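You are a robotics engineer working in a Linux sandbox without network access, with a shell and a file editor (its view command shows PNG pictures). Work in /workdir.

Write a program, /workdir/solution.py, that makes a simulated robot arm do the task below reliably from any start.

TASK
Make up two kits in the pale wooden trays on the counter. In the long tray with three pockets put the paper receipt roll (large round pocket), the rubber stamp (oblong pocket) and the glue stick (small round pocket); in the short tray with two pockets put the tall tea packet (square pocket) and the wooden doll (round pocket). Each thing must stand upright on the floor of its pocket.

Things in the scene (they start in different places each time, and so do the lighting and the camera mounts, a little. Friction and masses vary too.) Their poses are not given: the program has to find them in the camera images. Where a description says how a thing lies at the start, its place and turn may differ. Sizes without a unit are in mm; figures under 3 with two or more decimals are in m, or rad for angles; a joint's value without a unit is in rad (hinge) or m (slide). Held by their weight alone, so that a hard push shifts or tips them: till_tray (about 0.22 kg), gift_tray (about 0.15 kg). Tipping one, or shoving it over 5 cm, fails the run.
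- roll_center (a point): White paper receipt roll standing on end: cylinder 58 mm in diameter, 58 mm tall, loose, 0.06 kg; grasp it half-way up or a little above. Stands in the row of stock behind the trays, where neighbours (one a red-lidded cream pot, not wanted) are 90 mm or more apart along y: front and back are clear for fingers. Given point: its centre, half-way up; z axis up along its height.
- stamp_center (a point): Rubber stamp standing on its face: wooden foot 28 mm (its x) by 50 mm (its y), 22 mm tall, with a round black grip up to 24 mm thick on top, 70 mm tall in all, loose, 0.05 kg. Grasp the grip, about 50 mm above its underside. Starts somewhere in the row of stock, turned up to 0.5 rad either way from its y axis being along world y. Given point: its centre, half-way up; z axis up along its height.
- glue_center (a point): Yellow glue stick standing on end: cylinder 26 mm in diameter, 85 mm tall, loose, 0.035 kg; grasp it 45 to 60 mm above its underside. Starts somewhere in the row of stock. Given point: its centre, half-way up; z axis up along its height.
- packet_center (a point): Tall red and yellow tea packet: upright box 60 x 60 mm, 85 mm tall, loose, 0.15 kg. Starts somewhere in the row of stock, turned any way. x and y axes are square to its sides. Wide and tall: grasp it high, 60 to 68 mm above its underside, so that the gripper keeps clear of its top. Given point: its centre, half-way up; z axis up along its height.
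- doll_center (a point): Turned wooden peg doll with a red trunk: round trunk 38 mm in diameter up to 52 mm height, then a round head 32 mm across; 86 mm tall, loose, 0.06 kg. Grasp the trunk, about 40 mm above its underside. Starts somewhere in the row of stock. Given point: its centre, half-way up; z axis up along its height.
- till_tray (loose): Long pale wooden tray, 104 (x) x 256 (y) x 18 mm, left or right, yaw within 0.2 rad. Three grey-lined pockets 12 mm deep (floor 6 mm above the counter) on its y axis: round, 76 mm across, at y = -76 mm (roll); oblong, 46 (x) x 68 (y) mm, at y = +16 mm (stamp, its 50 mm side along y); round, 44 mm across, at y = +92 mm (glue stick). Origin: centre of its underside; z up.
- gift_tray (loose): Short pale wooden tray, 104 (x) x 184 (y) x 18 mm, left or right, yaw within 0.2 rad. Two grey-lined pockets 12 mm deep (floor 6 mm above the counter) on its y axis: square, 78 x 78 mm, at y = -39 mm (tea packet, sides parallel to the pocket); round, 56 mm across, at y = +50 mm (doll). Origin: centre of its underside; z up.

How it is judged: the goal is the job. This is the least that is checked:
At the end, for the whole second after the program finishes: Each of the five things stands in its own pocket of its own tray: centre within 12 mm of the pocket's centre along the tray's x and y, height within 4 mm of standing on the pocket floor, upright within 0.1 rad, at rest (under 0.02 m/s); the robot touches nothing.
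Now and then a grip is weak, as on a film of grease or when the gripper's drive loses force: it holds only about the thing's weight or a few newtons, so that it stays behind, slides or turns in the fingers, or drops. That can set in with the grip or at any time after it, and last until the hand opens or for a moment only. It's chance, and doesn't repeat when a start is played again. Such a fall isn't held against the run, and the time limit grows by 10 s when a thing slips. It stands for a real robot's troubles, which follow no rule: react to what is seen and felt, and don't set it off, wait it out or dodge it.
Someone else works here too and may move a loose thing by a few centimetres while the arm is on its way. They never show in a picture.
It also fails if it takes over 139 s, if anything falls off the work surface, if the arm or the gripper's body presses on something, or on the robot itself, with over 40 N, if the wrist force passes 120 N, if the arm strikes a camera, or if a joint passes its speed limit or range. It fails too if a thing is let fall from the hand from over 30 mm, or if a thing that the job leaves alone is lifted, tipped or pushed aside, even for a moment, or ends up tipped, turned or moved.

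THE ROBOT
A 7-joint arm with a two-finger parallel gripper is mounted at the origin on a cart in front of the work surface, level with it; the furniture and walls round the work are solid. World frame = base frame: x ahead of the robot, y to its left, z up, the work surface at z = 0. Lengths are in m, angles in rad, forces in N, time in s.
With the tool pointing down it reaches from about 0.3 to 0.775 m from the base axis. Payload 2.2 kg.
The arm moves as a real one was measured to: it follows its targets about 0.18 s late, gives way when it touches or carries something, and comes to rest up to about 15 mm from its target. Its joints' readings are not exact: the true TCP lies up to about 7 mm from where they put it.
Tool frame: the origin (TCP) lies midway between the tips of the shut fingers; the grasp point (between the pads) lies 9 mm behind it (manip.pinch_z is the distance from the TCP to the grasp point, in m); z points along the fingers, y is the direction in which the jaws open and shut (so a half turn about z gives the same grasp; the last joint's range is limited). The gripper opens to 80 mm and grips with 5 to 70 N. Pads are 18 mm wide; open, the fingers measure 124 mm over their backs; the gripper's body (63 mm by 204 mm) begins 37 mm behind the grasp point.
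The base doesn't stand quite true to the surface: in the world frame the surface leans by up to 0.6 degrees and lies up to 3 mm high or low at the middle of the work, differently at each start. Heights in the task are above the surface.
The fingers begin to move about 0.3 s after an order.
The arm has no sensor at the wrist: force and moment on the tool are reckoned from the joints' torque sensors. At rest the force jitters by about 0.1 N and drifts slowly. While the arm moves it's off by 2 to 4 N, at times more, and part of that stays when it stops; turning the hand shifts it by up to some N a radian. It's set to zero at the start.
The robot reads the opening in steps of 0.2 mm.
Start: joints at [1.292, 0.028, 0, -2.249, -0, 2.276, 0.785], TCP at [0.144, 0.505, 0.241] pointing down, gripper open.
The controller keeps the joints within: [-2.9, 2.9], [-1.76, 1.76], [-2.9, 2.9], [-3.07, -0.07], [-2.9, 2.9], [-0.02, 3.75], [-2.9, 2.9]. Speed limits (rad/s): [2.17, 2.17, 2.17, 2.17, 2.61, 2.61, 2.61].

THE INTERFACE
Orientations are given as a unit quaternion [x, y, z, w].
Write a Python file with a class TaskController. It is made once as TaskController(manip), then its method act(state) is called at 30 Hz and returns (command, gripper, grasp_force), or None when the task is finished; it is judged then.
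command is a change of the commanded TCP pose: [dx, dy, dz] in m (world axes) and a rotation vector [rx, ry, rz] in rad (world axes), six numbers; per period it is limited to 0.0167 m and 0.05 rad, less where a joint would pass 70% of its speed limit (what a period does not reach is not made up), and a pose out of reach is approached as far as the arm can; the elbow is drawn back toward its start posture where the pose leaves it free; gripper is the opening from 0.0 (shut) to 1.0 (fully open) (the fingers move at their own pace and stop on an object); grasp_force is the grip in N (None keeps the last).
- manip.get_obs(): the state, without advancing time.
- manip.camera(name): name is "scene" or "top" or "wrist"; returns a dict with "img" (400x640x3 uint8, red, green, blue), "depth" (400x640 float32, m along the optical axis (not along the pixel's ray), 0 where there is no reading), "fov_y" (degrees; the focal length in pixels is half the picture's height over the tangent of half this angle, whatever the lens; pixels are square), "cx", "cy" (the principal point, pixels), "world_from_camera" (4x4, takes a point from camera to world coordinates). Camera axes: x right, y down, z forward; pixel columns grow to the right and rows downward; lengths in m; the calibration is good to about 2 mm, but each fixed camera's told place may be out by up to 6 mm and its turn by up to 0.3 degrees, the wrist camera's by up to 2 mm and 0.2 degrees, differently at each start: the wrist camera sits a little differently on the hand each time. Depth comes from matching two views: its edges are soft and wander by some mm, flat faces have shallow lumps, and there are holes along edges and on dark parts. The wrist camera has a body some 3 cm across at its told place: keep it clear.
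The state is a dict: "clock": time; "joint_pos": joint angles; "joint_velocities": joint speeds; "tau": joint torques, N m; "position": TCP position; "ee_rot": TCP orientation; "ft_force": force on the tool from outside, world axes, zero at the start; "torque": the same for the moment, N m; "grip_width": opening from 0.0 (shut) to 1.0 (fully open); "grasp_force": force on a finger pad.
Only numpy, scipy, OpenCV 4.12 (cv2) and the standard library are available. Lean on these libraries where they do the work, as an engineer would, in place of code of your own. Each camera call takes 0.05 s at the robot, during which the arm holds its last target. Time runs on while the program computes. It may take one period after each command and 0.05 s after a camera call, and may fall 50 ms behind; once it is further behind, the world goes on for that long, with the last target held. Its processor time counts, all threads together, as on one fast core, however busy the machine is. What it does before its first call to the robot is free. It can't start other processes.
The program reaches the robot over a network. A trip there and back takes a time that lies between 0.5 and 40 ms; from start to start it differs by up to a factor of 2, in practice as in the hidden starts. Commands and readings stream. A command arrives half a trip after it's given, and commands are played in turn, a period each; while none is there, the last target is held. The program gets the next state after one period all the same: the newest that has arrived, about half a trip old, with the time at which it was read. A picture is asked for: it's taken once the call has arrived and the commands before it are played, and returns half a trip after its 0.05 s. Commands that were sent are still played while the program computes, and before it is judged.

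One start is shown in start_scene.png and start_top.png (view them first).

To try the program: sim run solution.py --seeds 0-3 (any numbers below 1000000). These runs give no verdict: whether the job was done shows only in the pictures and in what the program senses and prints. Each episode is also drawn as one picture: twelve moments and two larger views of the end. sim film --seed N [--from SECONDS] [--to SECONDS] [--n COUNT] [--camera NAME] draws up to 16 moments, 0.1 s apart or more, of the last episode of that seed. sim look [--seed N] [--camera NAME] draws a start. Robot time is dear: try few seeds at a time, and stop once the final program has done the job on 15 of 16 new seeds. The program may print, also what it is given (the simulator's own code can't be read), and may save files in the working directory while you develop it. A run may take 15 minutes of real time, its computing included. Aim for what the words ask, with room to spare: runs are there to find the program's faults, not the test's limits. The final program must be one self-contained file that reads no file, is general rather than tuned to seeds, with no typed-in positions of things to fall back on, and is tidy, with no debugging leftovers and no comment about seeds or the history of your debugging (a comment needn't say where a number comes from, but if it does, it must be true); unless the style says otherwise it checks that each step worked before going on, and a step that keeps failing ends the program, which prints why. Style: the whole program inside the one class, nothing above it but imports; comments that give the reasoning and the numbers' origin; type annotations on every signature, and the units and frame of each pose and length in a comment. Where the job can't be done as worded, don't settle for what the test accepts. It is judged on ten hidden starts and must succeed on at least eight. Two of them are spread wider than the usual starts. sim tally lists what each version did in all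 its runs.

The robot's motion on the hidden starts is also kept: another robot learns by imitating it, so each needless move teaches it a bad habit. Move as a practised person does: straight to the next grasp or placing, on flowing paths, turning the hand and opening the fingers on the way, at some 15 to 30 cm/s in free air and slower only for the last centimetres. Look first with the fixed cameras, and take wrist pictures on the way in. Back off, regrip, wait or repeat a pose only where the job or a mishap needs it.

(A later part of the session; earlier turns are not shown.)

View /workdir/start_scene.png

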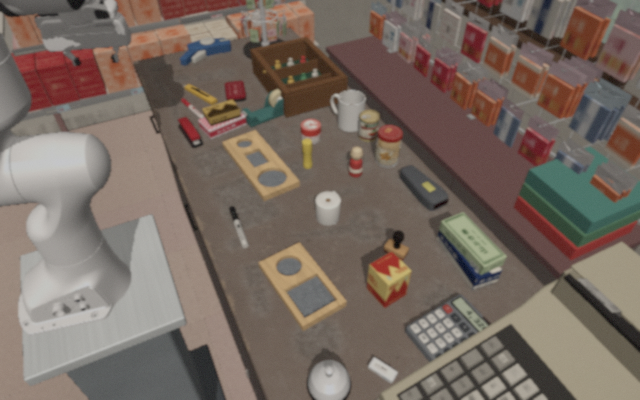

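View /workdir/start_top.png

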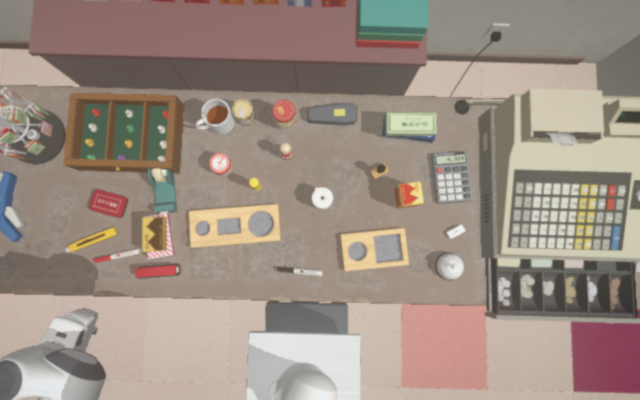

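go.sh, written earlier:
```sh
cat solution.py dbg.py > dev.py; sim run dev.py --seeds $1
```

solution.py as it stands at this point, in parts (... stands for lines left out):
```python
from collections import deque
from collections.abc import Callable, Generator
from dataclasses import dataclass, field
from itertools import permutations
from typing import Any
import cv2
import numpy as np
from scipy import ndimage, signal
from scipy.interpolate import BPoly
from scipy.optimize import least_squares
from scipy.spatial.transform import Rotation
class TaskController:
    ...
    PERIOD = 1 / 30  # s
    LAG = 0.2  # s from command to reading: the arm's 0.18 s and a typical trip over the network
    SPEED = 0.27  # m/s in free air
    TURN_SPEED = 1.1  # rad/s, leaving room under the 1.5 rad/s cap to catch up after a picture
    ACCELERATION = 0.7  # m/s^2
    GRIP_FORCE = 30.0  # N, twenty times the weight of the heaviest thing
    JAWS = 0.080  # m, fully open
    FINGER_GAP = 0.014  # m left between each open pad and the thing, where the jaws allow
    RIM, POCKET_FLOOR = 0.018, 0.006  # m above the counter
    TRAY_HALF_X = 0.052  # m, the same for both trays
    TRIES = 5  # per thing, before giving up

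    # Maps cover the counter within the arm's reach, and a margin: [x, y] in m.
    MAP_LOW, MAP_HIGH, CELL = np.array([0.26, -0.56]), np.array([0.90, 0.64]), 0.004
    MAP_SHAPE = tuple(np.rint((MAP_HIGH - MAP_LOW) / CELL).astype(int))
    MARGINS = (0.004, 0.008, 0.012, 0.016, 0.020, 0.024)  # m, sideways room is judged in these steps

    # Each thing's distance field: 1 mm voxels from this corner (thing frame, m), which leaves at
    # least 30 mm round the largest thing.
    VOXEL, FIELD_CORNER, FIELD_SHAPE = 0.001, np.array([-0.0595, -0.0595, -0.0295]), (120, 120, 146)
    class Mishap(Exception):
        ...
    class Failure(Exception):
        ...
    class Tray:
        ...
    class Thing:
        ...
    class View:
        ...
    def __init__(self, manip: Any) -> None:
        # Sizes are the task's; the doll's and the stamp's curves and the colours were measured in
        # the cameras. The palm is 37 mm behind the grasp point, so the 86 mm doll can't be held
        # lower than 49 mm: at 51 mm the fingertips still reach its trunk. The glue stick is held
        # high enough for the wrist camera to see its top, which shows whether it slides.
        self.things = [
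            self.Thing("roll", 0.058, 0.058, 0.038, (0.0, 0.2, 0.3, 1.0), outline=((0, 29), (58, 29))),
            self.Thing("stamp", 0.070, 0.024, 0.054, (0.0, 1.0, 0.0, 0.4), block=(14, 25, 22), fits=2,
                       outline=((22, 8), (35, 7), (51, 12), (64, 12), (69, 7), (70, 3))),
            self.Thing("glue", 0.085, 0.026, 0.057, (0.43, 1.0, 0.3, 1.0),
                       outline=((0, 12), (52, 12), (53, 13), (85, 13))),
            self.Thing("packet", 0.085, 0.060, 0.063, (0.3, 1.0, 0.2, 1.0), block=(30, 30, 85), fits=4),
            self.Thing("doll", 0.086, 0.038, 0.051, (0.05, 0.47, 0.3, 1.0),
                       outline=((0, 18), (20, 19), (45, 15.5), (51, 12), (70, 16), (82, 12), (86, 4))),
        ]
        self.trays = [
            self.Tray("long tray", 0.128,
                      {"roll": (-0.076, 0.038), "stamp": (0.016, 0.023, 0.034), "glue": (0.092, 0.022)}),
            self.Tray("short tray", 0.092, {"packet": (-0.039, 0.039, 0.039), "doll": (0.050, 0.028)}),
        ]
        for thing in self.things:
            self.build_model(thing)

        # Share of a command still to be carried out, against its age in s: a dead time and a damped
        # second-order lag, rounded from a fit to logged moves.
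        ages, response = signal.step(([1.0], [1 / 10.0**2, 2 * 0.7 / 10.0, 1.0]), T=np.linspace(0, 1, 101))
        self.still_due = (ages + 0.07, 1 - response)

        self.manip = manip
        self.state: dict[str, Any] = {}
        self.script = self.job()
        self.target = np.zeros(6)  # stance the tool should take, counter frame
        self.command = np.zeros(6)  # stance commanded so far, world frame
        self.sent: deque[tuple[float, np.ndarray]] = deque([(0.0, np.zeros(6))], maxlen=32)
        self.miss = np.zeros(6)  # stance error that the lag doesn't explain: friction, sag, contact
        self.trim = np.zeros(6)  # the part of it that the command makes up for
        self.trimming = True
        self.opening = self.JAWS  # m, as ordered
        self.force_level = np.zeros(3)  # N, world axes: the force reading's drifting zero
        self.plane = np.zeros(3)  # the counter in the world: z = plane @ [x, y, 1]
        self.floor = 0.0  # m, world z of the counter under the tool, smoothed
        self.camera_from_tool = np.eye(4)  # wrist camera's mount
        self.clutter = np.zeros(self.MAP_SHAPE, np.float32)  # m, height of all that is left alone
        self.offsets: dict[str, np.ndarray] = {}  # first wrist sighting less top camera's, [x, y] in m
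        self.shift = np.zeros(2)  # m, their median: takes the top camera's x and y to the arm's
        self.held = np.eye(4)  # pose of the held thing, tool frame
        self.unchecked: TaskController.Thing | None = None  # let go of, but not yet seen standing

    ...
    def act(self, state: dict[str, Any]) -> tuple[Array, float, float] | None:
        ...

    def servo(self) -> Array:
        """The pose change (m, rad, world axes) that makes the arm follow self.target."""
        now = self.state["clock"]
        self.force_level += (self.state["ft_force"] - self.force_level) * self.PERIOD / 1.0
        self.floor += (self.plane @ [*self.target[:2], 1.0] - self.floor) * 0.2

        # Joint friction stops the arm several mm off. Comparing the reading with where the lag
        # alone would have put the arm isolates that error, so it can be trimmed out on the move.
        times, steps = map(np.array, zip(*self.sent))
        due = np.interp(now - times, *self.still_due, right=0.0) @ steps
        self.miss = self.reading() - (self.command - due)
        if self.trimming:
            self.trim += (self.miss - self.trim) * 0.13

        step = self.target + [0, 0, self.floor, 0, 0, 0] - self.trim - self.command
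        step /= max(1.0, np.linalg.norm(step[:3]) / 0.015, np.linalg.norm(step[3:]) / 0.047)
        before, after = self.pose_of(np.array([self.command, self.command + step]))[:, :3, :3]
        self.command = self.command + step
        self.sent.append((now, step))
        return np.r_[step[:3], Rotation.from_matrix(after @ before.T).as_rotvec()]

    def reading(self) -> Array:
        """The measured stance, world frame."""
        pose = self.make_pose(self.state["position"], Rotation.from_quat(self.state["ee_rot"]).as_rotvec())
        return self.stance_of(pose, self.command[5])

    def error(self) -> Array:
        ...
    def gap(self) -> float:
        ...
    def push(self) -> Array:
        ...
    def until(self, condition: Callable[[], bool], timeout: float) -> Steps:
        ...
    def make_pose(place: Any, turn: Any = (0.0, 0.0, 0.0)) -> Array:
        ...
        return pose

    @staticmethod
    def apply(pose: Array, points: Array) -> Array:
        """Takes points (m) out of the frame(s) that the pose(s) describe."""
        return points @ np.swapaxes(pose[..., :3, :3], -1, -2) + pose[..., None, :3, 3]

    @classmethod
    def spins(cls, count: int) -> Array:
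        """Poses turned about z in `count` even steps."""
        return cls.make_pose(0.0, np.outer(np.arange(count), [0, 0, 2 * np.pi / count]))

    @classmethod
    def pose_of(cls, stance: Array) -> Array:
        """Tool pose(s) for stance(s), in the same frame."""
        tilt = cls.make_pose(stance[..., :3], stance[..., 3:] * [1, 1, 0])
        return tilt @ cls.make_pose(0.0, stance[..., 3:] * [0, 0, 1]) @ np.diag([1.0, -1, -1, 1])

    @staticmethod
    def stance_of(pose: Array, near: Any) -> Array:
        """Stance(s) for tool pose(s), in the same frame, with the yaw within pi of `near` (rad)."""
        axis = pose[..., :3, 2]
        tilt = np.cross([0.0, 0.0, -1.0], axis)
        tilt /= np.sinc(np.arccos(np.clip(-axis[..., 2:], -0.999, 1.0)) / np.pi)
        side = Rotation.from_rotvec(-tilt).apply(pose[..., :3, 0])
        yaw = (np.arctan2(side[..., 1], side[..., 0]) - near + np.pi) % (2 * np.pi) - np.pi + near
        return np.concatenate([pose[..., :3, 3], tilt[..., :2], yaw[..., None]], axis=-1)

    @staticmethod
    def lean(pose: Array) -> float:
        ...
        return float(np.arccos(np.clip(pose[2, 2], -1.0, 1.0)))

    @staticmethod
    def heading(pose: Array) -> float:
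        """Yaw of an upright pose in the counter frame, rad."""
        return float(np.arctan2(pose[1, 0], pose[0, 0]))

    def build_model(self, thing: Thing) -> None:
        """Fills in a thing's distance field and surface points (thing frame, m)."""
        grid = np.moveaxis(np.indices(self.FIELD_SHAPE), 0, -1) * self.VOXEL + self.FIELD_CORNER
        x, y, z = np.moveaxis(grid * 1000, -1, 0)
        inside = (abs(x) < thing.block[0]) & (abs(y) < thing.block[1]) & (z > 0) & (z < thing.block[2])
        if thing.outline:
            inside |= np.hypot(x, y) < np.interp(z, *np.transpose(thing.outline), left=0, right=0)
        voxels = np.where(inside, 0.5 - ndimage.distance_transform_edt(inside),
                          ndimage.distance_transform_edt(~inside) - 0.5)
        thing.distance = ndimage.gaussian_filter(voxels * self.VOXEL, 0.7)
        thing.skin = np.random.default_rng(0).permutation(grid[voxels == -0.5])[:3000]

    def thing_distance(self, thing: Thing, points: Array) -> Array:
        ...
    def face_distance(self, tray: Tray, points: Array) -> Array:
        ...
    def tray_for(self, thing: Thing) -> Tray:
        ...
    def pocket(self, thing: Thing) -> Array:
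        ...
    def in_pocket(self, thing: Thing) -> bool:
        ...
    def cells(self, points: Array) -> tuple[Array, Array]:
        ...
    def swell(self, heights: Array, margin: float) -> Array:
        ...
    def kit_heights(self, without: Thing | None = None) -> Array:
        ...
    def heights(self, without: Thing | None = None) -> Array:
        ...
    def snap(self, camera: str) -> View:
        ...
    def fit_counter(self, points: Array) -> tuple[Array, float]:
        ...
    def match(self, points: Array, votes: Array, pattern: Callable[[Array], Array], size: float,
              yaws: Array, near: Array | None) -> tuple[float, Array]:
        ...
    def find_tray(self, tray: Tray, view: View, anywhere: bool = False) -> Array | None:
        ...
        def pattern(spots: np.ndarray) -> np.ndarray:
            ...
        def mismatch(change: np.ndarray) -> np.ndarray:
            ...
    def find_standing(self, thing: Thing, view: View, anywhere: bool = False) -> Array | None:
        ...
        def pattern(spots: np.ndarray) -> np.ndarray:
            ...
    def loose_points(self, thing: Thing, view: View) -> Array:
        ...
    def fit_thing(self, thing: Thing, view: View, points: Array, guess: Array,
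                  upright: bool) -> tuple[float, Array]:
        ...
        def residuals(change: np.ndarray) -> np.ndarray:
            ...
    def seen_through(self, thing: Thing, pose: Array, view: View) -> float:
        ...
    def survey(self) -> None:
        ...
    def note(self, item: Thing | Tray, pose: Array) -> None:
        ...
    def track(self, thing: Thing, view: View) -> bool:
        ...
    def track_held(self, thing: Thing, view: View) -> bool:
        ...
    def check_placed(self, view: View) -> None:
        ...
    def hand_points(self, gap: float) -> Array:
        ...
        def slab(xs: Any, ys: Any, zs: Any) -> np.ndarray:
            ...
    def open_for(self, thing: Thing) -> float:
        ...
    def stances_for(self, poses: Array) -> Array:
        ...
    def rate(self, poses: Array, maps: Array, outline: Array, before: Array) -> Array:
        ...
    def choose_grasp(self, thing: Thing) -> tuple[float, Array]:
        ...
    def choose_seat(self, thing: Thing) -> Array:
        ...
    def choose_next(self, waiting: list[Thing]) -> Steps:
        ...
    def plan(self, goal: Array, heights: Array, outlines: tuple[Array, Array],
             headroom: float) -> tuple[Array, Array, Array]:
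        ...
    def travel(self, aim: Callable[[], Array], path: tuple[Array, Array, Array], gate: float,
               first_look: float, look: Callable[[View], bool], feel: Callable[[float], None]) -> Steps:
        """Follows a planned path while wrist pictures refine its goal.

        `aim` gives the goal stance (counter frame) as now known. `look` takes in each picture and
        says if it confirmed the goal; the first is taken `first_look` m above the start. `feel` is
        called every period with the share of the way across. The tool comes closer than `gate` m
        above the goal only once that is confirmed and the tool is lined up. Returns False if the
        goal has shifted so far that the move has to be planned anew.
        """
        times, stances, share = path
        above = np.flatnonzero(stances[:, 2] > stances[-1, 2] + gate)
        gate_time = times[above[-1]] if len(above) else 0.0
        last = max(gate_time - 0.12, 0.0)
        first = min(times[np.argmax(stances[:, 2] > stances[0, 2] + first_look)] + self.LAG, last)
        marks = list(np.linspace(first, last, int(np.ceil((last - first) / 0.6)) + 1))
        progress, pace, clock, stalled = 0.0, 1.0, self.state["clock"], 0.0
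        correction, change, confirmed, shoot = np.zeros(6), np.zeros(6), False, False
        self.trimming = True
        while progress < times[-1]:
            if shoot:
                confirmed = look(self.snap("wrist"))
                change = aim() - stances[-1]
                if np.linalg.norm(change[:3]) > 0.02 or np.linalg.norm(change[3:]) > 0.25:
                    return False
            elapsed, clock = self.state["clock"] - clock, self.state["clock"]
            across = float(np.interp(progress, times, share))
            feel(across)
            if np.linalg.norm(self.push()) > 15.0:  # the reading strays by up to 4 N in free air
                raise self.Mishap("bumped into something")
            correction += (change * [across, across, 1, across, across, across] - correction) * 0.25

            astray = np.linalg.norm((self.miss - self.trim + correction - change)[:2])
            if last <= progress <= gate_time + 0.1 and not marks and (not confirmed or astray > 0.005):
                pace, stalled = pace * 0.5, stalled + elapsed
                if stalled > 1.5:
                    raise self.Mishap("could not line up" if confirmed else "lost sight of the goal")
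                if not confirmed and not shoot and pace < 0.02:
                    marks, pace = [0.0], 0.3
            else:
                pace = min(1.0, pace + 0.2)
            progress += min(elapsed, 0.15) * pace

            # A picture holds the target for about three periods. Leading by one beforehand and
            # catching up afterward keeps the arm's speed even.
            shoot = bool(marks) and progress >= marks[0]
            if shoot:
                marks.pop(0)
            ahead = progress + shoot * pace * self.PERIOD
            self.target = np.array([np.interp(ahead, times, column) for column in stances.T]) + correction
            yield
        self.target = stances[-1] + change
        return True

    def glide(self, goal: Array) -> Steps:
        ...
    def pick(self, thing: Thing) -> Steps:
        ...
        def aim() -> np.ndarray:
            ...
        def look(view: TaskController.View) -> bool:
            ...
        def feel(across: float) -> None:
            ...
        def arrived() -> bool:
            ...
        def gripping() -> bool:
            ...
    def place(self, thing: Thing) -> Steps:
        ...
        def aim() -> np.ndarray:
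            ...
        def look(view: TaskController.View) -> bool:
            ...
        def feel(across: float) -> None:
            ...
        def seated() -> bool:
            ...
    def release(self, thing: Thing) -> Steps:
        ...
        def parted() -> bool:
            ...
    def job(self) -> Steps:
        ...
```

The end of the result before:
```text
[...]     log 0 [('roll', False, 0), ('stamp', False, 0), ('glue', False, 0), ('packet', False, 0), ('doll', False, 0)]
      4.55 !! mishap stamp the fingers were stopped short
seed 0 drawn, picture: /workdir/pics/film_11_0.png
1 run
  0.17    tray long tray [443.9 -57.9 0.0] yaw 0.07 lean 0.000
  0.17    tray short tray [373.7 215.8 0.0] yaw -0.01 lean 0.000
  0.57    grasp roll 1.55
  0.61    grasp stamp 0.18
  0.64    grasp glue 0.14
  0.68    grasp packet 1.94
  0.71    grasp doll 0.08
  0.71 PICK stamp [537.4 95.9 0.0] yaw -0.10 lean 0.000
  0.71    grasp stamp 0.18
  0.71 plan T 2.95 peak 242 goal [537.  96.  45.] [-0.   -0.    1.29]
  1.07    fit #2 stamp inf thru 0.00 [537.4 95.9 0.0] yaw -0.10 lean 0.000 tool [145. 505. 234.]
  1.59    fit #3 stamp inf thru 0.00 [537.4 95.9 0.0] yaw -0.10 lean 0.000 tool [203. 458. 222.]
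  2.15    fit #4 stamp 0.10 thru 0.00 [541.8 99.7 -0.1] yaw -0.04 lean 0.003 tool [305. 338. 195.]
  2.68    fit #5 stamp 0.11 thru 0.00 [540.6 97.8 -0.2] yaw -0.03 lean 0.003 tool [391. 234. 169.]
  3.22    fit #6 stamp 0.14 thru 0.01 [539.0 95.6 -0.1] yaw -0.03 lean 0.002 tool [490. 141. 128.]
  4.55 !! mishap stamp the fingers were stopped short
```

```bash
cd /workdir; cat > tr.py <<'E'
import pickle,sys,numpy as np
from solution import TaskController as TC
from scipy.spatial.transform import Rotation as R
np.set_printoptions(precision=1,suppress=True,linewidth=220,formatter={'float':'{:6.1f}'.format})
log,shots,ev=pickle.load(open(f'data/r{sys.argv[1]}.pkl','rb'))
a,b,n=float(sys.argv[2]),float(sys.argv[3]),int(sys.argv[4]) if len(sys.argv)>4 else 2
for s,t,c,tr,fl,op in log[::n]:
    if a<=s['clock']<=b:
        st=TC.stance_of(TC.make_pose(s['position'],R.from_quat(s['ee_rot']).as_rotvec()),c[5])
        print('%.2f'%s['clock'],t[:3]*1e3,'err',(st-t-[0,0,fl,0,0,0])*1e3,'trim',tr[:3]*1e3,'F',s['ft_force'],'%.0f %.1f %.1f'%(op*1e3,s['grip_width']*80,s['grasp_force']))
E
python3 tr.py 0 0 5
```

```text
0.00 [ 144.6  505.1  242.0] err [   0.0    0.0    0.0    0.0    0.0    0.0] trim [  -0.0    0.0    0.0] F [   0.0    0.0    0.0] 80 80.0 0.0
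0.61 [ 144.6  505.1  242.0] err [   0.0   -0.0   -0.0    0.0    0.0    0.0] trim [   0.0   -0.0   -0.0] F [   0.1   -0.5    0.1] 80 80.0 0.0
0.68 [ 144.6  505.1  242.0] err [   0.0   -0.0   -0.0    0.0    0.0    0.0] trim [   0.0    0.0   -0.0] F [   0.0   -0.5    0.1] 80 80.0 0.0
0.74 [ 144.9  504.8  242.0] err [  -0.3    0.3    0.1    0.0    0.0    0.0] trim [   0.0    0.0   -0.0] F [   0.1   -0.4   -0.1] 80 80.0 0.0
0.81 [ 146.8  502.8  241.4] err [  -2.2    2.3    0.6    0.0    0.0   -0.0] trim [   0.0    0.0   -0.0] F [   0.1   -0.5    0.1] 80 80.0 0.0
0.88 [ 149.5  500.0  240.6] err [  -4.9    5.1    1.4    0.0   -0.0   -0.0] trim [  -0.0    0.0    0.0] F [   0.1   -0.4    0.1] 80 80.0 0.0
0.94 [ 155.3  494.0  238.9] err [ -10.6   11.1    3.1    0.0   -0.0   -0.2] trim [  -0.1    0.1    0.0] F [  -0.0   -0.8    0.2] 80 80.0 0.0
1.10 [ 166.6  482.1  235.6] err [ -18.5   21.7    3.3   -0.5    0.0   -7.2] trim [  -0.5    1.0    0.3] F [  -0.9    0.4   -0.6] 80 80.0 0.0
1.17 [ 175.3  473.1  233.0] err [ -24.0   29.0    3.2   -2.2    0.4  -14.0] trim [  -0.7    2.0    0.6] F [  -1.0    0.6   -0.2] 80 80.0 0.0
1.23 [ 186.2  461.8  229.8] err [ -30.9   37.8    4.0   -5.0    1.2  -19.4] trim [  -1.0    3.3    0.6] F [  -1.0    0.2   -1.1] 80 80.0 0.0
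1.30 [ 198.3  449.2  226.2] err [ -37.0   45.6    4.9   -9.8    2.7  -22.2] trim [  -1.4    4.8    0.4] F [  -3.1    1.5    0.6] 52 80.0 0.0
1.37 [ 210.5  436.4  222.6] err [ -40.6   51.0    5.9  -14.5    4.4  -23.5] trim [  -1.6    6.5    0.0] F [  -2.4    2.9   -1.8] 52 80.0 0.0
1.43 [ 222.7  423.7  219.0] err [ -41.8   54.1    7.0  -16.9    5.9  -23.9] trim [  -1.6    8.2   -0.5] F [  -2.1    2.0   -0.1] 52 80.0 0.0
1.50 [ 251.7  393.5  210.2] err [ -57.9   72.5   13.3  -17.1    7.2  -24.0] trim [  -1.0    9.9   -1.0] F [  -1.6    3.6   -1.0] 52 80.0 0.0
1.66 [ 263.9  380.8  206.5] err [ -36.4   51.1   10.9  -13.1    7.8  -23.1] trim [   0.2   11.1   -1.3] F [   0.1    1.9   -3.2] 52 77.8 0.0
1.73 [ 276.1  368.1  202.7] err [ -38.0   51.3   12.7  -10.8    8.7  -24.3] trim [   1.6   11.4   -1.5] F [  -0.8    1.4   -1.8] 52 72.3 0.0
1.79 [ 288.3  355.4  199.0] err [ -41.0   52.3   14.2   -8.6    7.8  -20.2] trim [   2.4   11.9   -1.4] F [  -1.8    2.4   -0.7] 52 66.0 0.0
1.86 [ 300.4  342.7  195.2] err [ -41.6   51.0   14.6   -6.7    5.7  -15.2] trim [   2.7   12.4   -1.2] F [  -1.4    1.8   -0.3] 52 59.4 0.0
1.93 [ 312.6  330.0  191.3] err [ -40.9   48.1   14.4   -5.0    4.1  -12.2] trim [   2.9   12.7   -1.1] F [   0.1    1.4   -1.8] 52 54.1 0.0
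1.99 [ 324.8  317.4  187.4] err [ -40.1   44.9   14.0   -3.3    3.2  -10.4] trim [   3.1   12.7   -1.0] F [  -0.7    0.7   -1.9] 52 52.6 0.0
2.06 [ 354.2  287.7  178.0] err [ -57.0   59.3   19.3   -1.4    3.0  -16.4] trim [   3.3   12.3   -0.9] F [  -1.8   -0.2   -1.9] 52 52.1 0.0
2.22 [ 367.1  275.8  173.9] err [ -42.4   37.5   14.9    4.2    2.5  -24.6] trim [   3.4   11.3   -0.7] F [  -2.5   -0.6   -2.6] 52 51.9 0.0
2.28 [ 379.7  263.6  169.8] err [ -46.5   38.5   16.8    6.4    2.7  -31.7] trim [   3.4   10.2   -0.4] F [  -1.1    3.4   -0.9] 52 51.9 0.0
2.35 [ 392.2  251.3  165.5] err [ -50.7   40.9   19.4    9.5    1.2  -28.4] trim [   2.7    9.5    0.2] F [  -1.9    0.4   -2.6] 52 51.9 0.0
2.42 [ 404.6  238.9  161.2] err [ -51.8   41.2   21.5   12.4   -2.2  -20.5] trim [   1.6    9.1    1.4] F [  -1.5    1.8    0.6] 52 51.9 0.0
2.48 [ 416.8  226.5  156.8] err [ -51.6   39.6   22.5   13.1   -6.0  -13.8] trim [   0.4    8.6    2.6] F [  -0.9    0.2   -2.4] 52 51.9 0.0
2.55 [ 435.1  207.8  149.9] err [ -57.7   43.2   24.5   11.3   -9.5   -8.0] trim [  -1.0    7.6    3.7] F [  -0.2    0.7   -0.3] 52 51.9 0.0
2.72 [ 458.8  182.4  140.0] err [ -52.0   33.6   20.8    5.9  -11.6   -1.4] trim [  -3.4    5.7    4.4] F [  -2.1    1.6   -1.9] 52 51.9 0.0
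2.78 [ 470.7  169.8  134.6] err [ -53.2   35.1   21.3    3.5  -10.3   -5.4] trim [  -5.1    3.7    4.9] F [  -0.4    0.2   -1.9] 52 51.9 0.0
2.85 [ 482.5  157.4  128.9] err [ -56.5   39.4   22.8    1.5   -8.9   -6.3] trim [  -6.7    2.3    5.1] F [  -2.8    0.0   -0.9] 52 51.9 0.0
2.92 [ 494.2  145.2  122.6] err [ -57.6   43.1   24.9    3.7   -7.7   -4.5] trim [  -8.5    1.9    5.6] F [  -2.6    3.5   -0.6] 52 51.9 0.0
2.98 [ 505.8  133.3  115.6] err [ -55.4   44.0   27.3    6.3   -6.8   -3.8] trim [ -10.2    2.2    6.3] F [  -3.1    2.1   -1.0] 52 51.9 0.0
3.05 [ 516.9  121.8  107.3] err [ -51.4   42.5   30.0    6.3   -6.2   -4.7] trim [ -11.6    2.4    7.3] F [   1.2    0.7   -1.9] 52 51.9 0.0
3.12 [ 536.2  100.9   80.4] err [ -55.5   49.3   51.0    3.9   -6.2   -6.9] trim [ -12.5    2.0    8.5] F [  -1.7    1.1   -0.9] 52 51.9 0.0
3.28 [ 538.2   97.7   70.3] err [ -23.5   19.1   42.2   -5.1   -4.6   -7.3] trim [ -12.9    1.0    9.5] F [  -0.9    0.6   -0.6] 52 51.9 0.0
3.35 [ 538.8   96.5   62.2] err [ -15.4   10.8   42.0  -10.0   -1.4   -8.5] trim [ -12.8   -0.4   10.0] F [  -1.8   -1.2    0.2] 52 51.9 0.0
3.42 [ 539.0   96.0   55.8] err [  -8.3    5.0   39.0  -10.4   -0.1   -5.7] trim [ -12.8   -1.3   10.6] F [  -1.8    0.3   -0.6] 52 51.9 0.0
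3.48 [ 539.0   95.8   51.0] err [  -2.4    0.6   32.3   -9.8    1.1   -1.9] trim [ -12.6   -1.9   11.3] F [  -1.7    1.2    0.8] 52 51.9 0.0
3.55 [ 538.9   95.7   48.5] err [   1.3   -2.3   22.2  -10.7    3.6    1.8] trim [ -12.2   -2.3   11.5] F [  -2.3    0.8   -1.3] 52 51.9 0.0
3.62 [ 538.9   95.7   46.5] err [   3.2   -3.3   12.3  -12.1    6.4    5.1] trim [ -11.8   -2.7   11.1] F [  -1.3   -2.2   -2.8] 52 51.9 0.0
3.68 [ 538.9   95.6   45.1] err [   4.0   -3.0    3.6  -13.1    8.7    7.8] trim [ -11.3   -3.0   10.1] F [  -1.5    1.5   -1.2] 52 51.9 0.0
3.75 [ 538.9   95.6   45.1] err [   4.2   -1.9   -3.7  -13.4    9.9    9.8] trim [ -10.8   -3.1    8.6] F [  -2.2    1.5   -3.3] 52 51.9 0.0
3.82 [ 538.9   95.6   45.1] err [   4.4   -0.5   -8.2  -12.0    9.8   11.6] trim [ -10.2   -3.0    7.0] F [  -0.3   -1.1   -0.6] 52 51.9 0.0
3.88 [ 538.9   95.6   45.1] err [   4.6    0.7  -10.1   -9.2    8.7   12.3] trim [  -9.6   -2.7    5.5] F [  -1.6   -0.5   -0.7] 52 51.9 0.0
3.95 [ 538.9   95.6   45.1] err [   5.0    1.5  -10.3   -5.7    7.0   11.9] trim [  -8.8   -2.4    4.1] F [  -3.0    0.4   -0.2] 52 51.9 0.0
4.02 [ 538.9   95.6   45.1] err [   5.9    1.8  -10.1   -2.7    5.1   10.8] trim [  -7.9   -2.2    2.8] F [  -3.0    2.0    0.1] 52 51.9 0.0
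4.08 [ 538.9   95.6   45.1] err [   6.5    1.7   -9.8   -0.0    3.7    9.1] trim [  -6.9   -1.9    1.5] F [  -2.4    1.9   -0.5] 52 51.9 0.0
4.15 [ 538.9   95.6   45.1] err [   6.9    1.5   -9.2    2.7    2.8    7.3] trim [  -5.8   -1.8    0.2] F [  -2.0    2.2   -0.3] 52 51.9 0.0
4.22 [ 538.9   95.6   45.1] err [   7.4    1.4   -8.3    5.4    1.6    5.7] trim [  -4.7   -1.6   -0.9] F [  -0.9    2.1   -0.9] 52 51.9 0.0
4.28 [ 538.9   95.6   45.1] err [   8.0    1.4   -7.2    8.2   -0.0    4.4] trim [  -3.4   -1.4   -1.9] F [  -0.9    0.8   -1.8] 52 51.9 0.0
4.35 [ 538.9   95.6   45.1] err [   8.6    1.7   -5.9   10.8   -1.9    3.4] trim [  -2.1   -1.1   -2.7] F [  -2.4   -0.1   -3.7] 52 51.9 0.0
4.42 [ 538.9   95.6   45.1] err [   9.2    2.0   -4.6   13.2   -3.8    2.9] trim [  -0.7   -0.8   -3.3] F [  -2.6    0.9   -3.3] 52 51.9 0.0
4.48 [ 538.9   95.6   45.1] err [   9.8    2.3   -3.4   14.4   -5.6    4.4] trim [   0.8   -0.4   -3.7] F [  -1.8    0.8   -0.9] 52 51.9 0.0
4.55 [ 538.9   95.6   45.1] err [  10.1    2.4   -2.5   14.5   -6.8    7.3] trim [   1.6   -0.2   -3.8] F [  -1.5    0.2   -0.5] 52 51.9 0.0
```

```bash
cd /workdir; cat > sysid.py <<'E'
import pickle,numpy as np
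from solution import TaskController as TC
from scipy.spatial.transform import Rotation as R
from scipy.optimize import least_squares
from scipy.ndimage import gaussian_filter1d as gf
np.set_printoptions(precision=3,suppress=True,linewidth=200)
def frames(q):
    a=[0,0,0,.0825,-.0825,0,.088];d=[.333,0,.316,0,.384,0,0];al=np.array([0,-1,1,1,-1,1,1])*np.pi/2;T=np.eye(4);o=[]
    for i in range(7):
        ca,sa,ct,st=np.cos(al[i]),np.sin(al[i]),np.cos(q[i]),np.sin(q[i])
        T=T@np.array([[ct,-st,0,a[i]],[st*ca,ct*ca,-sa,-sa*d[i]],[st*sa,ct*sa,ca,ca*d[i]],[0,0,0,1]]);o.append(T)
    return np.array(o)
def jac(q,L=.2192):
    F=frames(q);p=F[6,:3,3]+L*F[6,:3,2]
    return np.vstack([np.cross(F[:,:3,2],p-F[:,:3,3]).T,F[:,:3,2].T])
if __name__=='__main__':
  log,_=pickle.load(open('data/m0.pkl','rb'))
  for i in range(0,len(log),6):
    s,p,r,g=log[i]; e=np.r_[p-s['position'],(R.from_quat(r)*R.from_quat(s['ee_rot']).inv()).as_rotvec()]
    if 60<i<400 or 470<i<620: print(i,np.round(np.linalg.pinv(jac(s['joint_pos']))@e*1e3).astype(int),np.round(s['joint_velocities']*1e3).astype(int),np.round(e*1e3,1))
E
python3 sysid.py
```

```text
66 [ -55   75   17   76   70   -8 -130] [-252  222   84  217   86    0 -325] [ 25.2 -12.9  -9.2  15.6   5.2  40.7]
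72 [-27  31  20  36  43 -12 -65] [-148  101   74  104    5    0  -97] [ 9.1  0.4 -3.9 19.1  8.8 25. ]
78 [-19  19  17  24  34 -12 -50] [-109   19  112   34   -2   -1   -7] [ 5.3  2.2 -2.2 17.9  8.7 21.1]
84 [-16  16  13  21  24 -11 -43] [-106    0  109    8    0   -1    0] [ 4.5  0.6 -1.8 12.3  8.1 20.5]
90 [-13  14   9  20  15 -11 -36] [-105    1  101    6    0    0    1] [ 4.4 -0.1 -1.4  7.   6.6 21.2]
96 [-10  13   6  18   7 -10 -30] [-96  -1  94   6   1   1  -1] [ 4.3 -0.6 -0.9  2.1  5.1 22.3]
102 [ -7  12   3  17  -1 -10 -25] [-91  -1  87   6  -2  -2  -1] [ 4.2 -1.1 -0.6 -2.6  3.8 23.1]
108 [ -4  14   1  16  -4  -6 -19] [-52   0  46  -1 -17  -1   1] [ 4.  -1.1 -1.8 -4.8  2.6 19.6]
114 [ -8  48   7  14  10  30 -26] [-75   6  76   0 -13  -1   0] [  4.1  -1.2 -17.6  -5.7   1.7  17.4]
120 [-14  99  17  13  28  85 -38] [-101  169  108    0    0  166    0] [  4.8  -1.1 -40.5  -5.8  -2.6  17.3]
126 [-22 107  25  22  36  87 -44] [-112  353  132    1    1  338    1] [  5.2  -0.2 -42.2   1.7  -2.9  15.9]
132 [-24  62  23  31  26  39 -37] [-95 318 110  29  -1 270   0] [  7.8   1.  -20.2  10.3  -5.6  13.5]
138 [-19  19  16  23  14   6 -29] [-62 109  62  46  -1  64   0] [ 7.9  1.3 -2.5 12.6 -7.5 13. ]
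144 [-14  12  12  17   8   3 -25] [-44  -2  41  25   0   0  -1] [ 6.   0.7 -1.1  8.8 -5.8 14.3]
150 [-11  12   9  14   4   3 -21] [-38   1  36   4   0   0   0] [ 4.8  0.2 -1.7  5.  -4.4 15.6]
156 [ -8  11   5  14   0   3 -18] [-37   0  33   0 -10   0   1] [ 4.9 -0.1 -1.5  2.  -5.2 16.3]
162 [ -6  11   4  14  -1   4 -15] [-37  -2  30  -2 -28   1   0] [ 4.9 -0.1 -1.4  1.  -5.7 13.9]
168 [ -4  11   2  13  -1   4 -10] [-20   0  15  -2 -14   0   1] [ 4.8  0.2 -1.3  0.5 -6.1  9.6]
174 [-3 11  2 13 -1  4 -7] [-25  -2  24   1 -22   1  -2] [ 4.8  0.2 -1.2  0.2 -6.3  7.6]
180 [-2 10  1 13 -1  4 -4] [-29   0  25   1 -23  -1   1] [ 4.7  0.2 -1.1 -0.  -6.6  4.7]
186 [ 0 10  0 13 -1  4 -1] [-29  -1  21  -1 -21   1   0] [ 4.7  0.4 -1.1 -0.3 -6.8  2.1]
192 [ 1 10 -1 12 -1  4  1] [-26  -1  23   8 -19   1  -1] [ 4.4  0.5 -1.2 -0.6 -6.5 -0.3]
198 [ 2 10 -2 12 -1  5  4] [-23   1  21   1 -18  -1   1] [ 4.2  0.6 -1.2 -1.  -6.4 -2.6]
204 [ 3 10 -2 11 -1  5  6] [-22   1  19   2 -16   0   2] [ 4.3  0.6 -1.2 -1.3 -6.6 -4.7]
210 [ 3 10 -3 11 -1  5  7] [-18   0  17   1 -18  -1   9] [ 4.2  0.6 -1.1 -1.4 -6.7 -5.4]
216 [  5 -11  -5   7  -4 -11   9] [-11   1   9   2 -11  -2  10] [ 4.2  0.6  7.1 -1.4 -6.7 -5.5]
222 [  9 -78 -12 -10 -10 -65  14] [ -8 -32   4  12 -30  -3  19] [ 3.1  0.4 33.6 -1.  -4.2 -6. ]
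228 [  12 -128  -16  -22  -16 -110   19] [  -5 -295   -1    3  -43 -281   31] [-0.7 -0.5 52.9 -2.2  3.6 -6.7]
234 [  9 -96 -13 -15 -18 -87  20] [ -10 -414    0   -2  -41 -392   29] [-3.8 -1.9 39.3 -5.9  5.9 -7. ]
240 [  6 -31  -7  -9 -14 -33  17] [  -9 -232    0    2  -24 -222   15] [-4.6 -2.1 11.1 -9.1  8.6 -6.7]
246 [  5 -11  -6  -8 -13 -12  16] [-13   2   9  -2 -10 -12   5] [-4.2 -1.7  1.6 -9.5  8.3 -6.3]
252 [  5 -11  -5  -8 -12 -10  16] [-16  -2  14   0  -5  -1   6] [-3.9 -1.5  1.8 -8.9  6.6 -6.3]
258 [  5 -11  -5  -8 -12 -10  16] [-13  -2  14  -1  -7   0   4] [-3.8 -1.6  1.8 -8.9  6.4 -6.3]
264 [  3 -14  -6 -13 -12  -8  13] [-7 -1  7  1 -3  0  2] [-4.9 -3.3  1.8 -8.9  6.3 -6.3]
270 [-15 -49 -15 -67  -9  11 -18] [-25  -1   0  -2  -7  -2   1] [-16.9 -20.6   1.9  -8.7   6.2  -5.4]
276 [ -47 -115  -27 -163   -5   50  -82] [-168  -94   -1 -197  -34    1    2] [-37.5 -48.3   5.   -5.1  -3.6   9.6]
282 [ -66 -149  -37 -206   -5   73 -129] [-272 -299 -124 -462   -6  133 -338] [-48.9 -60.2   7.9  -0.1 -16.9  28. ]
288 [ -53 -125  -35 -164  -11   59 -117] [-308 -356 -175 -498  -18  137 -442] [-43.4 -44.1   7.4   1.4 -19.9  36.2]
294 [-22 -75 -17 -90 -13  35 -68] [-214 -253  -96 -333  -27   86 -298] [-24.  -16.    5.9   0.1 -19.7  38.6]
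300 [ -4 -40  -3 -44 -11  21 -33] [ -53  -94    0 -118   -7   34  -70] [ -9.8  -1.7   4.6  -2.4 -17.4  35.6]
306 [ -3 -32  -2 -33 -10  17 -29] [  0  -5   1 -11  -2  10  -4] [ -6.9  -1.4   4.2  -2.9 -15.7  32.2]
312 [ -4 -32  -3 -32 -10  16 -28] [-22   0  29   0  -1   2   1] [ -6.9  -2.    4.3  -3.  -15.4  30.6]
318 [ -4 -32  -3 -32 -11  16 -28] [-38   1  33   1  -3   0   1] [ -6.9  -2.2   4.2  -3.2 -15.4  30.1]
324 [ -4  -2  -2 -35  -4  48 -33] [-19   1  17  -5   0   9   1] [ -6.9  -2.1  -7.2  -3.5 -15.2  30.2]
330 [ -4  70   1 -30  12 109 -44] [-33  51  34 -94   1 197  -9] [ -5.4  -2.3 -32.4  -2.8  -9.3  29.6]
336 [ -7  77   5 -10  22  90 -48] [-40 335  47 -45  -2 377 -13] [ -2.4  -2.  -29.6   1.9  -3.4  26.2]
342 [-12  16   8  -4  20  28 -45] [-32 234  37   0  -2 200  -3] [ 0.  -1.7 -5.9  6.9 -8.9 22.8]
348 [-13  -4   9  -4  18  11 -43] [-26  -5  23   1  -1   5   0] [  1.1  -1.7   1.4   7.5 -11.6  22.4]
354 [-12  -4   8  -4  16  10 -42] [-21   2  21   0  -2   3  -1] [  0.9  -1.7   1.3   6.9 -10.4  22.7]
360 [-12  -4   7  -4  14  10 -41] [-20   0  19   0   0  -2  -1] [  0.8  -1.8   1.3   6.1 -10.2  23. ]
366 [-12  -2   7  -4  13  12 -40] [-12   0  14  -1   0  -1   0] [  0.8  -1.8   0.6   5.4 -10.1  23.3]
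372 [-12   8   7  -3  13  20 -40] [-17   2  18   0   1   6  -1] [ 0.7 -1.9 -2.6  4.9 -9.7 23.4]
378 [-12  26   8  -1  15  34 -41] [-21  13  18   0  -1  27   0] [ 0.3 -2.  -8.9  4.4 -7.8 23.6]
384 [-13  43  10   2  17  46 -43] [-19  89  21   1   0  90  -1] [  0.3  -1.9 -14.2   4.6  -6.3  23.6]
390 [-16  51  13   7  18  50 -44] [-19 137  24   1   2 135   1] [  1.2  -2.  -16.1   5.3  -6.4  23.2]
396 [-19  53  16  12  18  47 -44] [-19 148  21   1   1 149  -1] [  2.6  -2.  -15.7   6.   -6.9  22.8]
474 [-15 -71   8  -6  -1 -62 -30] [ 1 -1  1 16  0  1  0] [ 4.3 -2.2 24.3  4.8 -4.1 23.1]
480 [  -8 -195   -1  -37   -9 -160  -24] [  -1 -288    0    2    1 -293    0] [ 0.7 -2.1 62.2  4.5  1.2 23.2]
486 [  -3 -209   -7  -37  -17 -173  -18] [  -4 -682    1    1    1 -669   -1] [-4.9 -2.5 67.   0.5  0.9 23.5]
492 [  -4 -103   -5  -16  -17  -93  -17] [  -9 -607    0    0   -8 -572    0] [-7.7 -3.  32.6 -4.   6.3 23.5]
498 [ -5 -17  -5  -6 -14 -22 -22] [  -8 -186    1   -1   -2 -176    0] [-5.2 -4.6  3.3 -5.8 11.8 23.3]
504 [-20  39 -22  52 -11 -24 -58] [-29  -2  -1  -3 -10  -5   1] [ 11.6 -20.7  -0.   -5.7  10.9  24.6]
510 [ -45  131  -47  165   -3  -51 -116] [-137  122  -36  220   -1  -38 -174] [ 41.6 -48.   -1.8  -4.2  16.1  27.4]
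516 [ -55  194  -46  240   16  -72 -142] [-213  438 -122  650    0 -183 -331] [ 57.  -60.7  -7.3   0.4  25.6  28.1]
522 [ -48  176  -18  226   32  -77 -117] [-234  593  -77  828   -1 -254 -309] [ 49.3 -47.8  -9.5   9.8  25.3  28. ]
528 [-30  98   4 133  29 -57 -72] [-164  470   -9  641    0 -205 -174] [ 26.6 -20.9  -6.5  18.1  17.2  25.8]
534 [-16  33  11  50  24 -32 -46] [-35 189   4 243   2 -82 -42] [ 9.  -3.7 -1.7 20.8  9.1 23.3]
540 [-15  16  12  28  23 -23 -43] [  0  16   0  33   1 -23  -1] [ 4.2 -1.3 -0.2 20.9  5.7 21.7]
546 [-15  15  11  25  23 -21 -43] [-1  0  7  4  0 -5  0] [ 3.5 -1.4 -0.9 20.7  5.7 21.2]
552 [-15  15  10  24  22 -20 -42] [-15   1  19   0   0   0   0] [ 3.3 -1.9 -1.  19.8  5.9 20.5]
558 [ -3  13  14  22  17 -20 -23] [-11   0  15  -1   0   1   0] [ 5.5  7.1 -0.9 18.4  6.2 20.7]
564 [ 37   8  25  14   6 -17  43] [  2  -2 103   0   1  -2   1] [12.3 36.  -0.8 15.5  7.  13.1]
570 [ 80   7  31  12 -11 -17 124] [186   2 142  -2  -1  -2 268] [17.9 63.1 -0.6  6.7  9.4 -7. ]
576 [ 82  22  24  36 -22 -24 135] [348   8 144  29  -2 -14 463] [ 17.7  59.9  -0.9  -3.6  12.2 -13.8]
582 [ 51  34   6  50 -25 -28  90] [300  56  86  99 -10 -40 391] [ 12.9  30.8  -2.3 -12.3  14.1 -15.7]
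588 [ 15  27  -7  39 -19 -24  36] [134  56  11  78 -18 -27 173] [  7.1   2.7  -2.4 -13.8  13.5 -14.3]
594 [  7  20  -9  29 -16 -22  20] [ 2 21 -3 23 -1 -6 11] [  4.7  -3.   -1.7 -13.3  12.4 -10. ]
600 [  7  18  -9  27 -16 -21  19] [ 1  2  0  3 -1 -1  1] [  4.1  -3.   -1.5 -13.3  12.1  -8.8]
606 [  7  18  -9  27 -16 -20  19] [ 0  1  1  1 -1 -2 -1] [  4.   -3.   -1.6 -13.3  12.1  -8.7]
612 [  9  17  -8  26 -17 -20  22] [ 1  0 -2  2  0 -2  0] [  4.   -0.8  -1.6 -13.1  12.1  -8.2]
618 [ 34  13   1  20 -21 -17  57] [13  1  0 -1  0 -2 21] [  3.   19.   -1.6 -13.1  12.   -7.7]
```

```bash
cd /workdir; cat > sysid2.py <<'E'
from sysid import *
def tool(q):
    T=frames(q)[6]; return T@TC.make_pose([0,0,.2192],[0,0,-np.pi/4])
def ikstep(q,P,q0,k):
    J=jac(q); Ji=np.linalg.pinv(J); q=q+(np.eye(7)-Ji@J)@(q0-q)*k
    for _ in range(2):
        T=tool(q); e=np.r_[P[:3,3]-T[:3,3],R.from_matrix(P[:3,:3]@T[:3,:3].T).as_rotvec()]; q=q+np.linalg.pinv(jac(q))@e
    return q
def load(f):
    d=pickle.load(open(f,'rb')); log=d[0]
    if 'm' in f.split('/')[1]: P=[TC.make_pose(l[1],R.from_quat(l[2]).as_rotvec()) for l in log]
    else: P=[TC.pose_of(l[2]) for l in log]
    t=np.array([l[0]['clock'] for l in log]); q=np.array([l[0]['joint_pos'] for l in log])
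    return t,np.array(P),q
def qds(P,q0,k):
    q=q0.copy();o=[]
    for p in P: q=ikstep(q,p,q0,k); o.append(q)
    return np.array(o)
def sim(t,qd,q0,d,w,z,f):
    ti=np.r_[t[1:]-1/30,t[-1]]; dt=.005; T=np.arange(0,t[-1]+.01,dt)
    tt=np.ravel(np.c_[ti,ti+.0333]); vv=np.repeat(np.vstack([q0,qd]),2,0)[1:-1]
    U=np.stack([np.interp(T-d[j],tt,vv[:,j]) for j in range(7)],1)
    q=q0.copy();v=np.zeros(7);o=np.zeros_like(U)
    for i,u in enumerate(U):
        v=v+dt*(w*w*(u-q)-2*z*w*v); v=np.sign(v)*np.maximum(abs(v)-dt*w*w*f,0); q=q+dt*v; o[i]=q
    return np.stack([np.interp(t,T,o[:,j]) for j in range(7)],1)
if __name__=='__main__':
  D=[load(f) for f in('data/m0.pkl','data/r0.pkl')]
  for k in (.005,.01,.02,.04,.06):
    print(k,[(qds(P,q[0],k)-q).std(0)[[0,2]] for t,P,q in D[:1]], [np.abs(qds(P,q[0],k)-q)[90:200].mean(0) for t,P,q in D[:1]])
E
python3 sysid2.py
```

```text
0.005 [array([0.116, 0.093])] [array([0.169, 0.045, 0.159, 0.023, 0.159, 0.019, 0.126])]
0.01 [array([0.122, 0.102])] [array([0.109, 0.037, 0.103, 0.02 , 0.105, 0.015, 0.088])]
0.02 [array([0.146, 0.132])] [array([0.043, 0.031, 0.042, 0.018, 0.047, 0.015, 0.048])]
0.04 [array([0.173, 0.164])] [array([0.026, 0.028, 0.024, 0.017, 0.029, 0.017, 0.028])]
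0.06 [array([0.186, 0.178])] [array([0.034, 0.027, 0.031, 0.017, 0.031, 0.017, 0.026])]
```

```bash
cd /workdir; cat > sysid3.py <<'E'
from sysid2 import *
D=[load(f) for f in('data/m0.pkl','data/r0.pkl')]
E=[]
for t,P,q in D:
    qf=np.stack([np.interp(t+.22,t,q[:,j]) for j in range(7)],1)
    qd=np.array([ikstep(ikstep(a,p,a,0),p,a,0) for a,p in zip(qf,P)]); E.append((t,qd,q,(t<14.4)|(t>16.6)))
def res(x): 
    x=x.reshape(4,7); return np.vstack([(sim(t,qd,q[0],*x)-q)[k] for t,qd,q,k in E])
x=np.array([[.08]*7,[12]*7,[.8]*7,[.01]*7])
for it in range(10):
    r=res(x); Js=[]
    for p,h in enumerate((.005,.3,.02,.0007)):
        y=x.copy(); y[p]+=h; Js.append((res(y)-r))
    for j in range(7):
        A=np.stack([J[:,j] for J in Js],1); s=np.linalg.solve(A.T@A+1e-6*np.eye(4),-A.T@r[:,j]); x[:,j]+=np.clip(s,-5,5)*[.005,.3,.02,.0007]
    x=np.maximum(x,0)
print(x, 'lag',x[0]+2*x[2]/x[1]+1/60, 'rms',res(x).std(0)*1e3)
E
python3 sysid3.py
```

```text
[[ 0.034  0.067  0.105  0.144  0.019  0.197  0.062]
 [10.364  7.153 12.661 19.636 10.598 24.89  17.828]
 [ 0.921  0.69   0.852  1.507  1.8    0.79   1.487]
 [ 0.007  0.019  0.001  0.018  0.009  0.011  0.036]] lag [0.228 0.277 0.256 0.314 0.375 0.277 0.245] rms [7.534 9.253 7.553 7.096 6.524 6.765 8.509]
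```

```bash
cd /workdir; python3 - <<'E'
s=open('solution.py').read()
def rep(a,b,n=1):
    global s
    assert s.count(a)>=1,a
    s=s.replace(a,b)
a=s.index("        # Joint friction stops the arm several mm off."); b=s.index("    def reading(self)")
s=s[:a]+'''        # Comparing the reading with where the lag alone would have put the arm isolates the error
        # that remains. It is trimmed out along the axes that are nearly at rest, where the lag
        # model can't be wrong by much: above all sideways, during a descent.
        times, steps = map(np.array, zip(*self.sent))
        due = np.interp(now - times, *self.still_due, right=0.0) @ steps
        self.miss = self.reading() - (self.command - due)
        if self.trimming:
            calm = np.exp(-(np.array([np.hypot(*due[:2]) / 0.010] * 2 + [due[2] / 0.004]) ** 2))
            self.trim[:3] += (calm * self.miss[:3] - self.trim[:3]) * 0.10

        step = self.target + [0, 0, self.floor, 0, 0, 0] - self.trim - self.command
        step /= max(1.0, np.linalg.norm(step[:3]) / 0.014, np.linalg.norm(step[3:]) / 0.043)
        before, after = self.pose_of(np.array([self.command, self.command + step]))[:, :3, :3]
        self.command = self.command + step
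        self.sent.append((now, step))
        change = np.r_[step[:3], Rotation.from_matrix(after @ before.T).as_rotvec()]

        # Friction keeps each joint a little behind its target in the direction it last moved, so
        # the command leads by that much.
        jacobian = self.kinematics(self.state["joint_pos"])[1]
        self.slack = np.clip(self.slack + 1.5 * np.linalg.pinv(jacobian) @ change, -self.PLAY, self.PLAY)
        extra = np.clip(jacobian @ self.slack - self.lead, *np.outer([-1, 1], [0.0015] * 3 + [0.004] * 3))
        self.lead += extra
        return change + extra

'''+s[b:]
rep('''    # Maps cover''','''    # The arm's links as modified Denavit-Hartenberg rows (a in m, alpha in quarter turns, d in m).
    # They are a Franka arm's, which the readings match; the last d reaches the TCP.
    LINKS = ((0, 0, 0.333), (0, -1, 0), (0, 1, 0.316), (0.0825, 1, 0), (-0.0825, -1, 0.384), (0, 1, 0),
             (0.088, 1, 0.2192))
    PLAY = np.array([7, 10, 5, 11, 8, 8, 15]) / 1000  # rad, a little under what each joint stops short by

    # Maps cover''')
rep('''    def build_model(''','''    @classmethod
    def kinematics(cls, joints: Array) -> tuple[Array, Array]:
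        """The seven links' poses and the TCP's Jacobian (world frame) at joint angles in rad."""
        frames = [np.eye(4)]
        for (a, quarters, d), angle in zip(cls.LINKS, joints):
            ca, sa, c, s = 1 - abs(quarters), quarters, np.cos(angle), np.sin(angle)
            frames.append(frames[-1] @ [[c, -s, 0, a], [s * ca, c * ca, -sa, -sa * d],
                                        [s * sa, c * sa, ca, ca * d], [0, 0, 0, 1]])
        links = np.array(frames[1:])
        axes, origins = links[:, :3, 2], links[:, :3, 3]
        return links, np.vstack([np.cross(axes, origins[-1] - origins).T, axes.T])

    def build_model(''')
rep("(ages + 0.07,","(ages + 0.085,")
rep('''        self.trimming = True
        self.opening = self.JAWS''','''        self.trimming = True
        self.slack = np.zeros(7)  # rad, how far each joint is led against its friction
        self.lead = np.zeros(6)  # the same at the tool: m and rad, world axes
        self.opening = self.JAWS''')
open('solution.py','w').write(s)
E
sh go.sh 0; cat data/e1.txt; python3 tr.py 1 2.8 10
```

```text
seed 0: stopped at 34.85 s: the program stopped with an error, or used up its computing time (34.85 s, 0.37 s of it while the program computed)
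  peaks (forces smoothed over 0.04 s; joint_speed as a share of its limit): {'wrist_N': 6.98, 'joint_speed': 0.62}
  printed:
    Traceback (most recent call last):
      File "/workdir/dev.py", line 911, in act
        _p.dump((s.log,s.shots,s.ev),open('data/r%d.pkl'%k,'wb')); open('data/e%d.txt'%k,'w').write('\n'.join(s.ev)+'\n')
        ~~~~~~~^^^^^^^^^^^^^^^^^^^^^^^^^^^^^^^^^^^^^^^^^^^^^^^^^^
    OSError: [Errno 27] File too large
seed 0 drawn, picture: /workdir/pics/film_12_0.png
1 run
cat: data/e1.txt: No such file or directory
Traceback (most recent call last):
  File "/workdir/tr.py", line 5, in <module>
    log,shots,ev=pickle.load(open(f'data/r{sys.argv[1]}.pkl','rb'))
                 ~~~~~~~~~~~^^^^^^^^^^^^^^^^^^^^^^^^^^^^^^^^^^^^^^^
_pickle.UnpicklingError: pickle data was truncated
```

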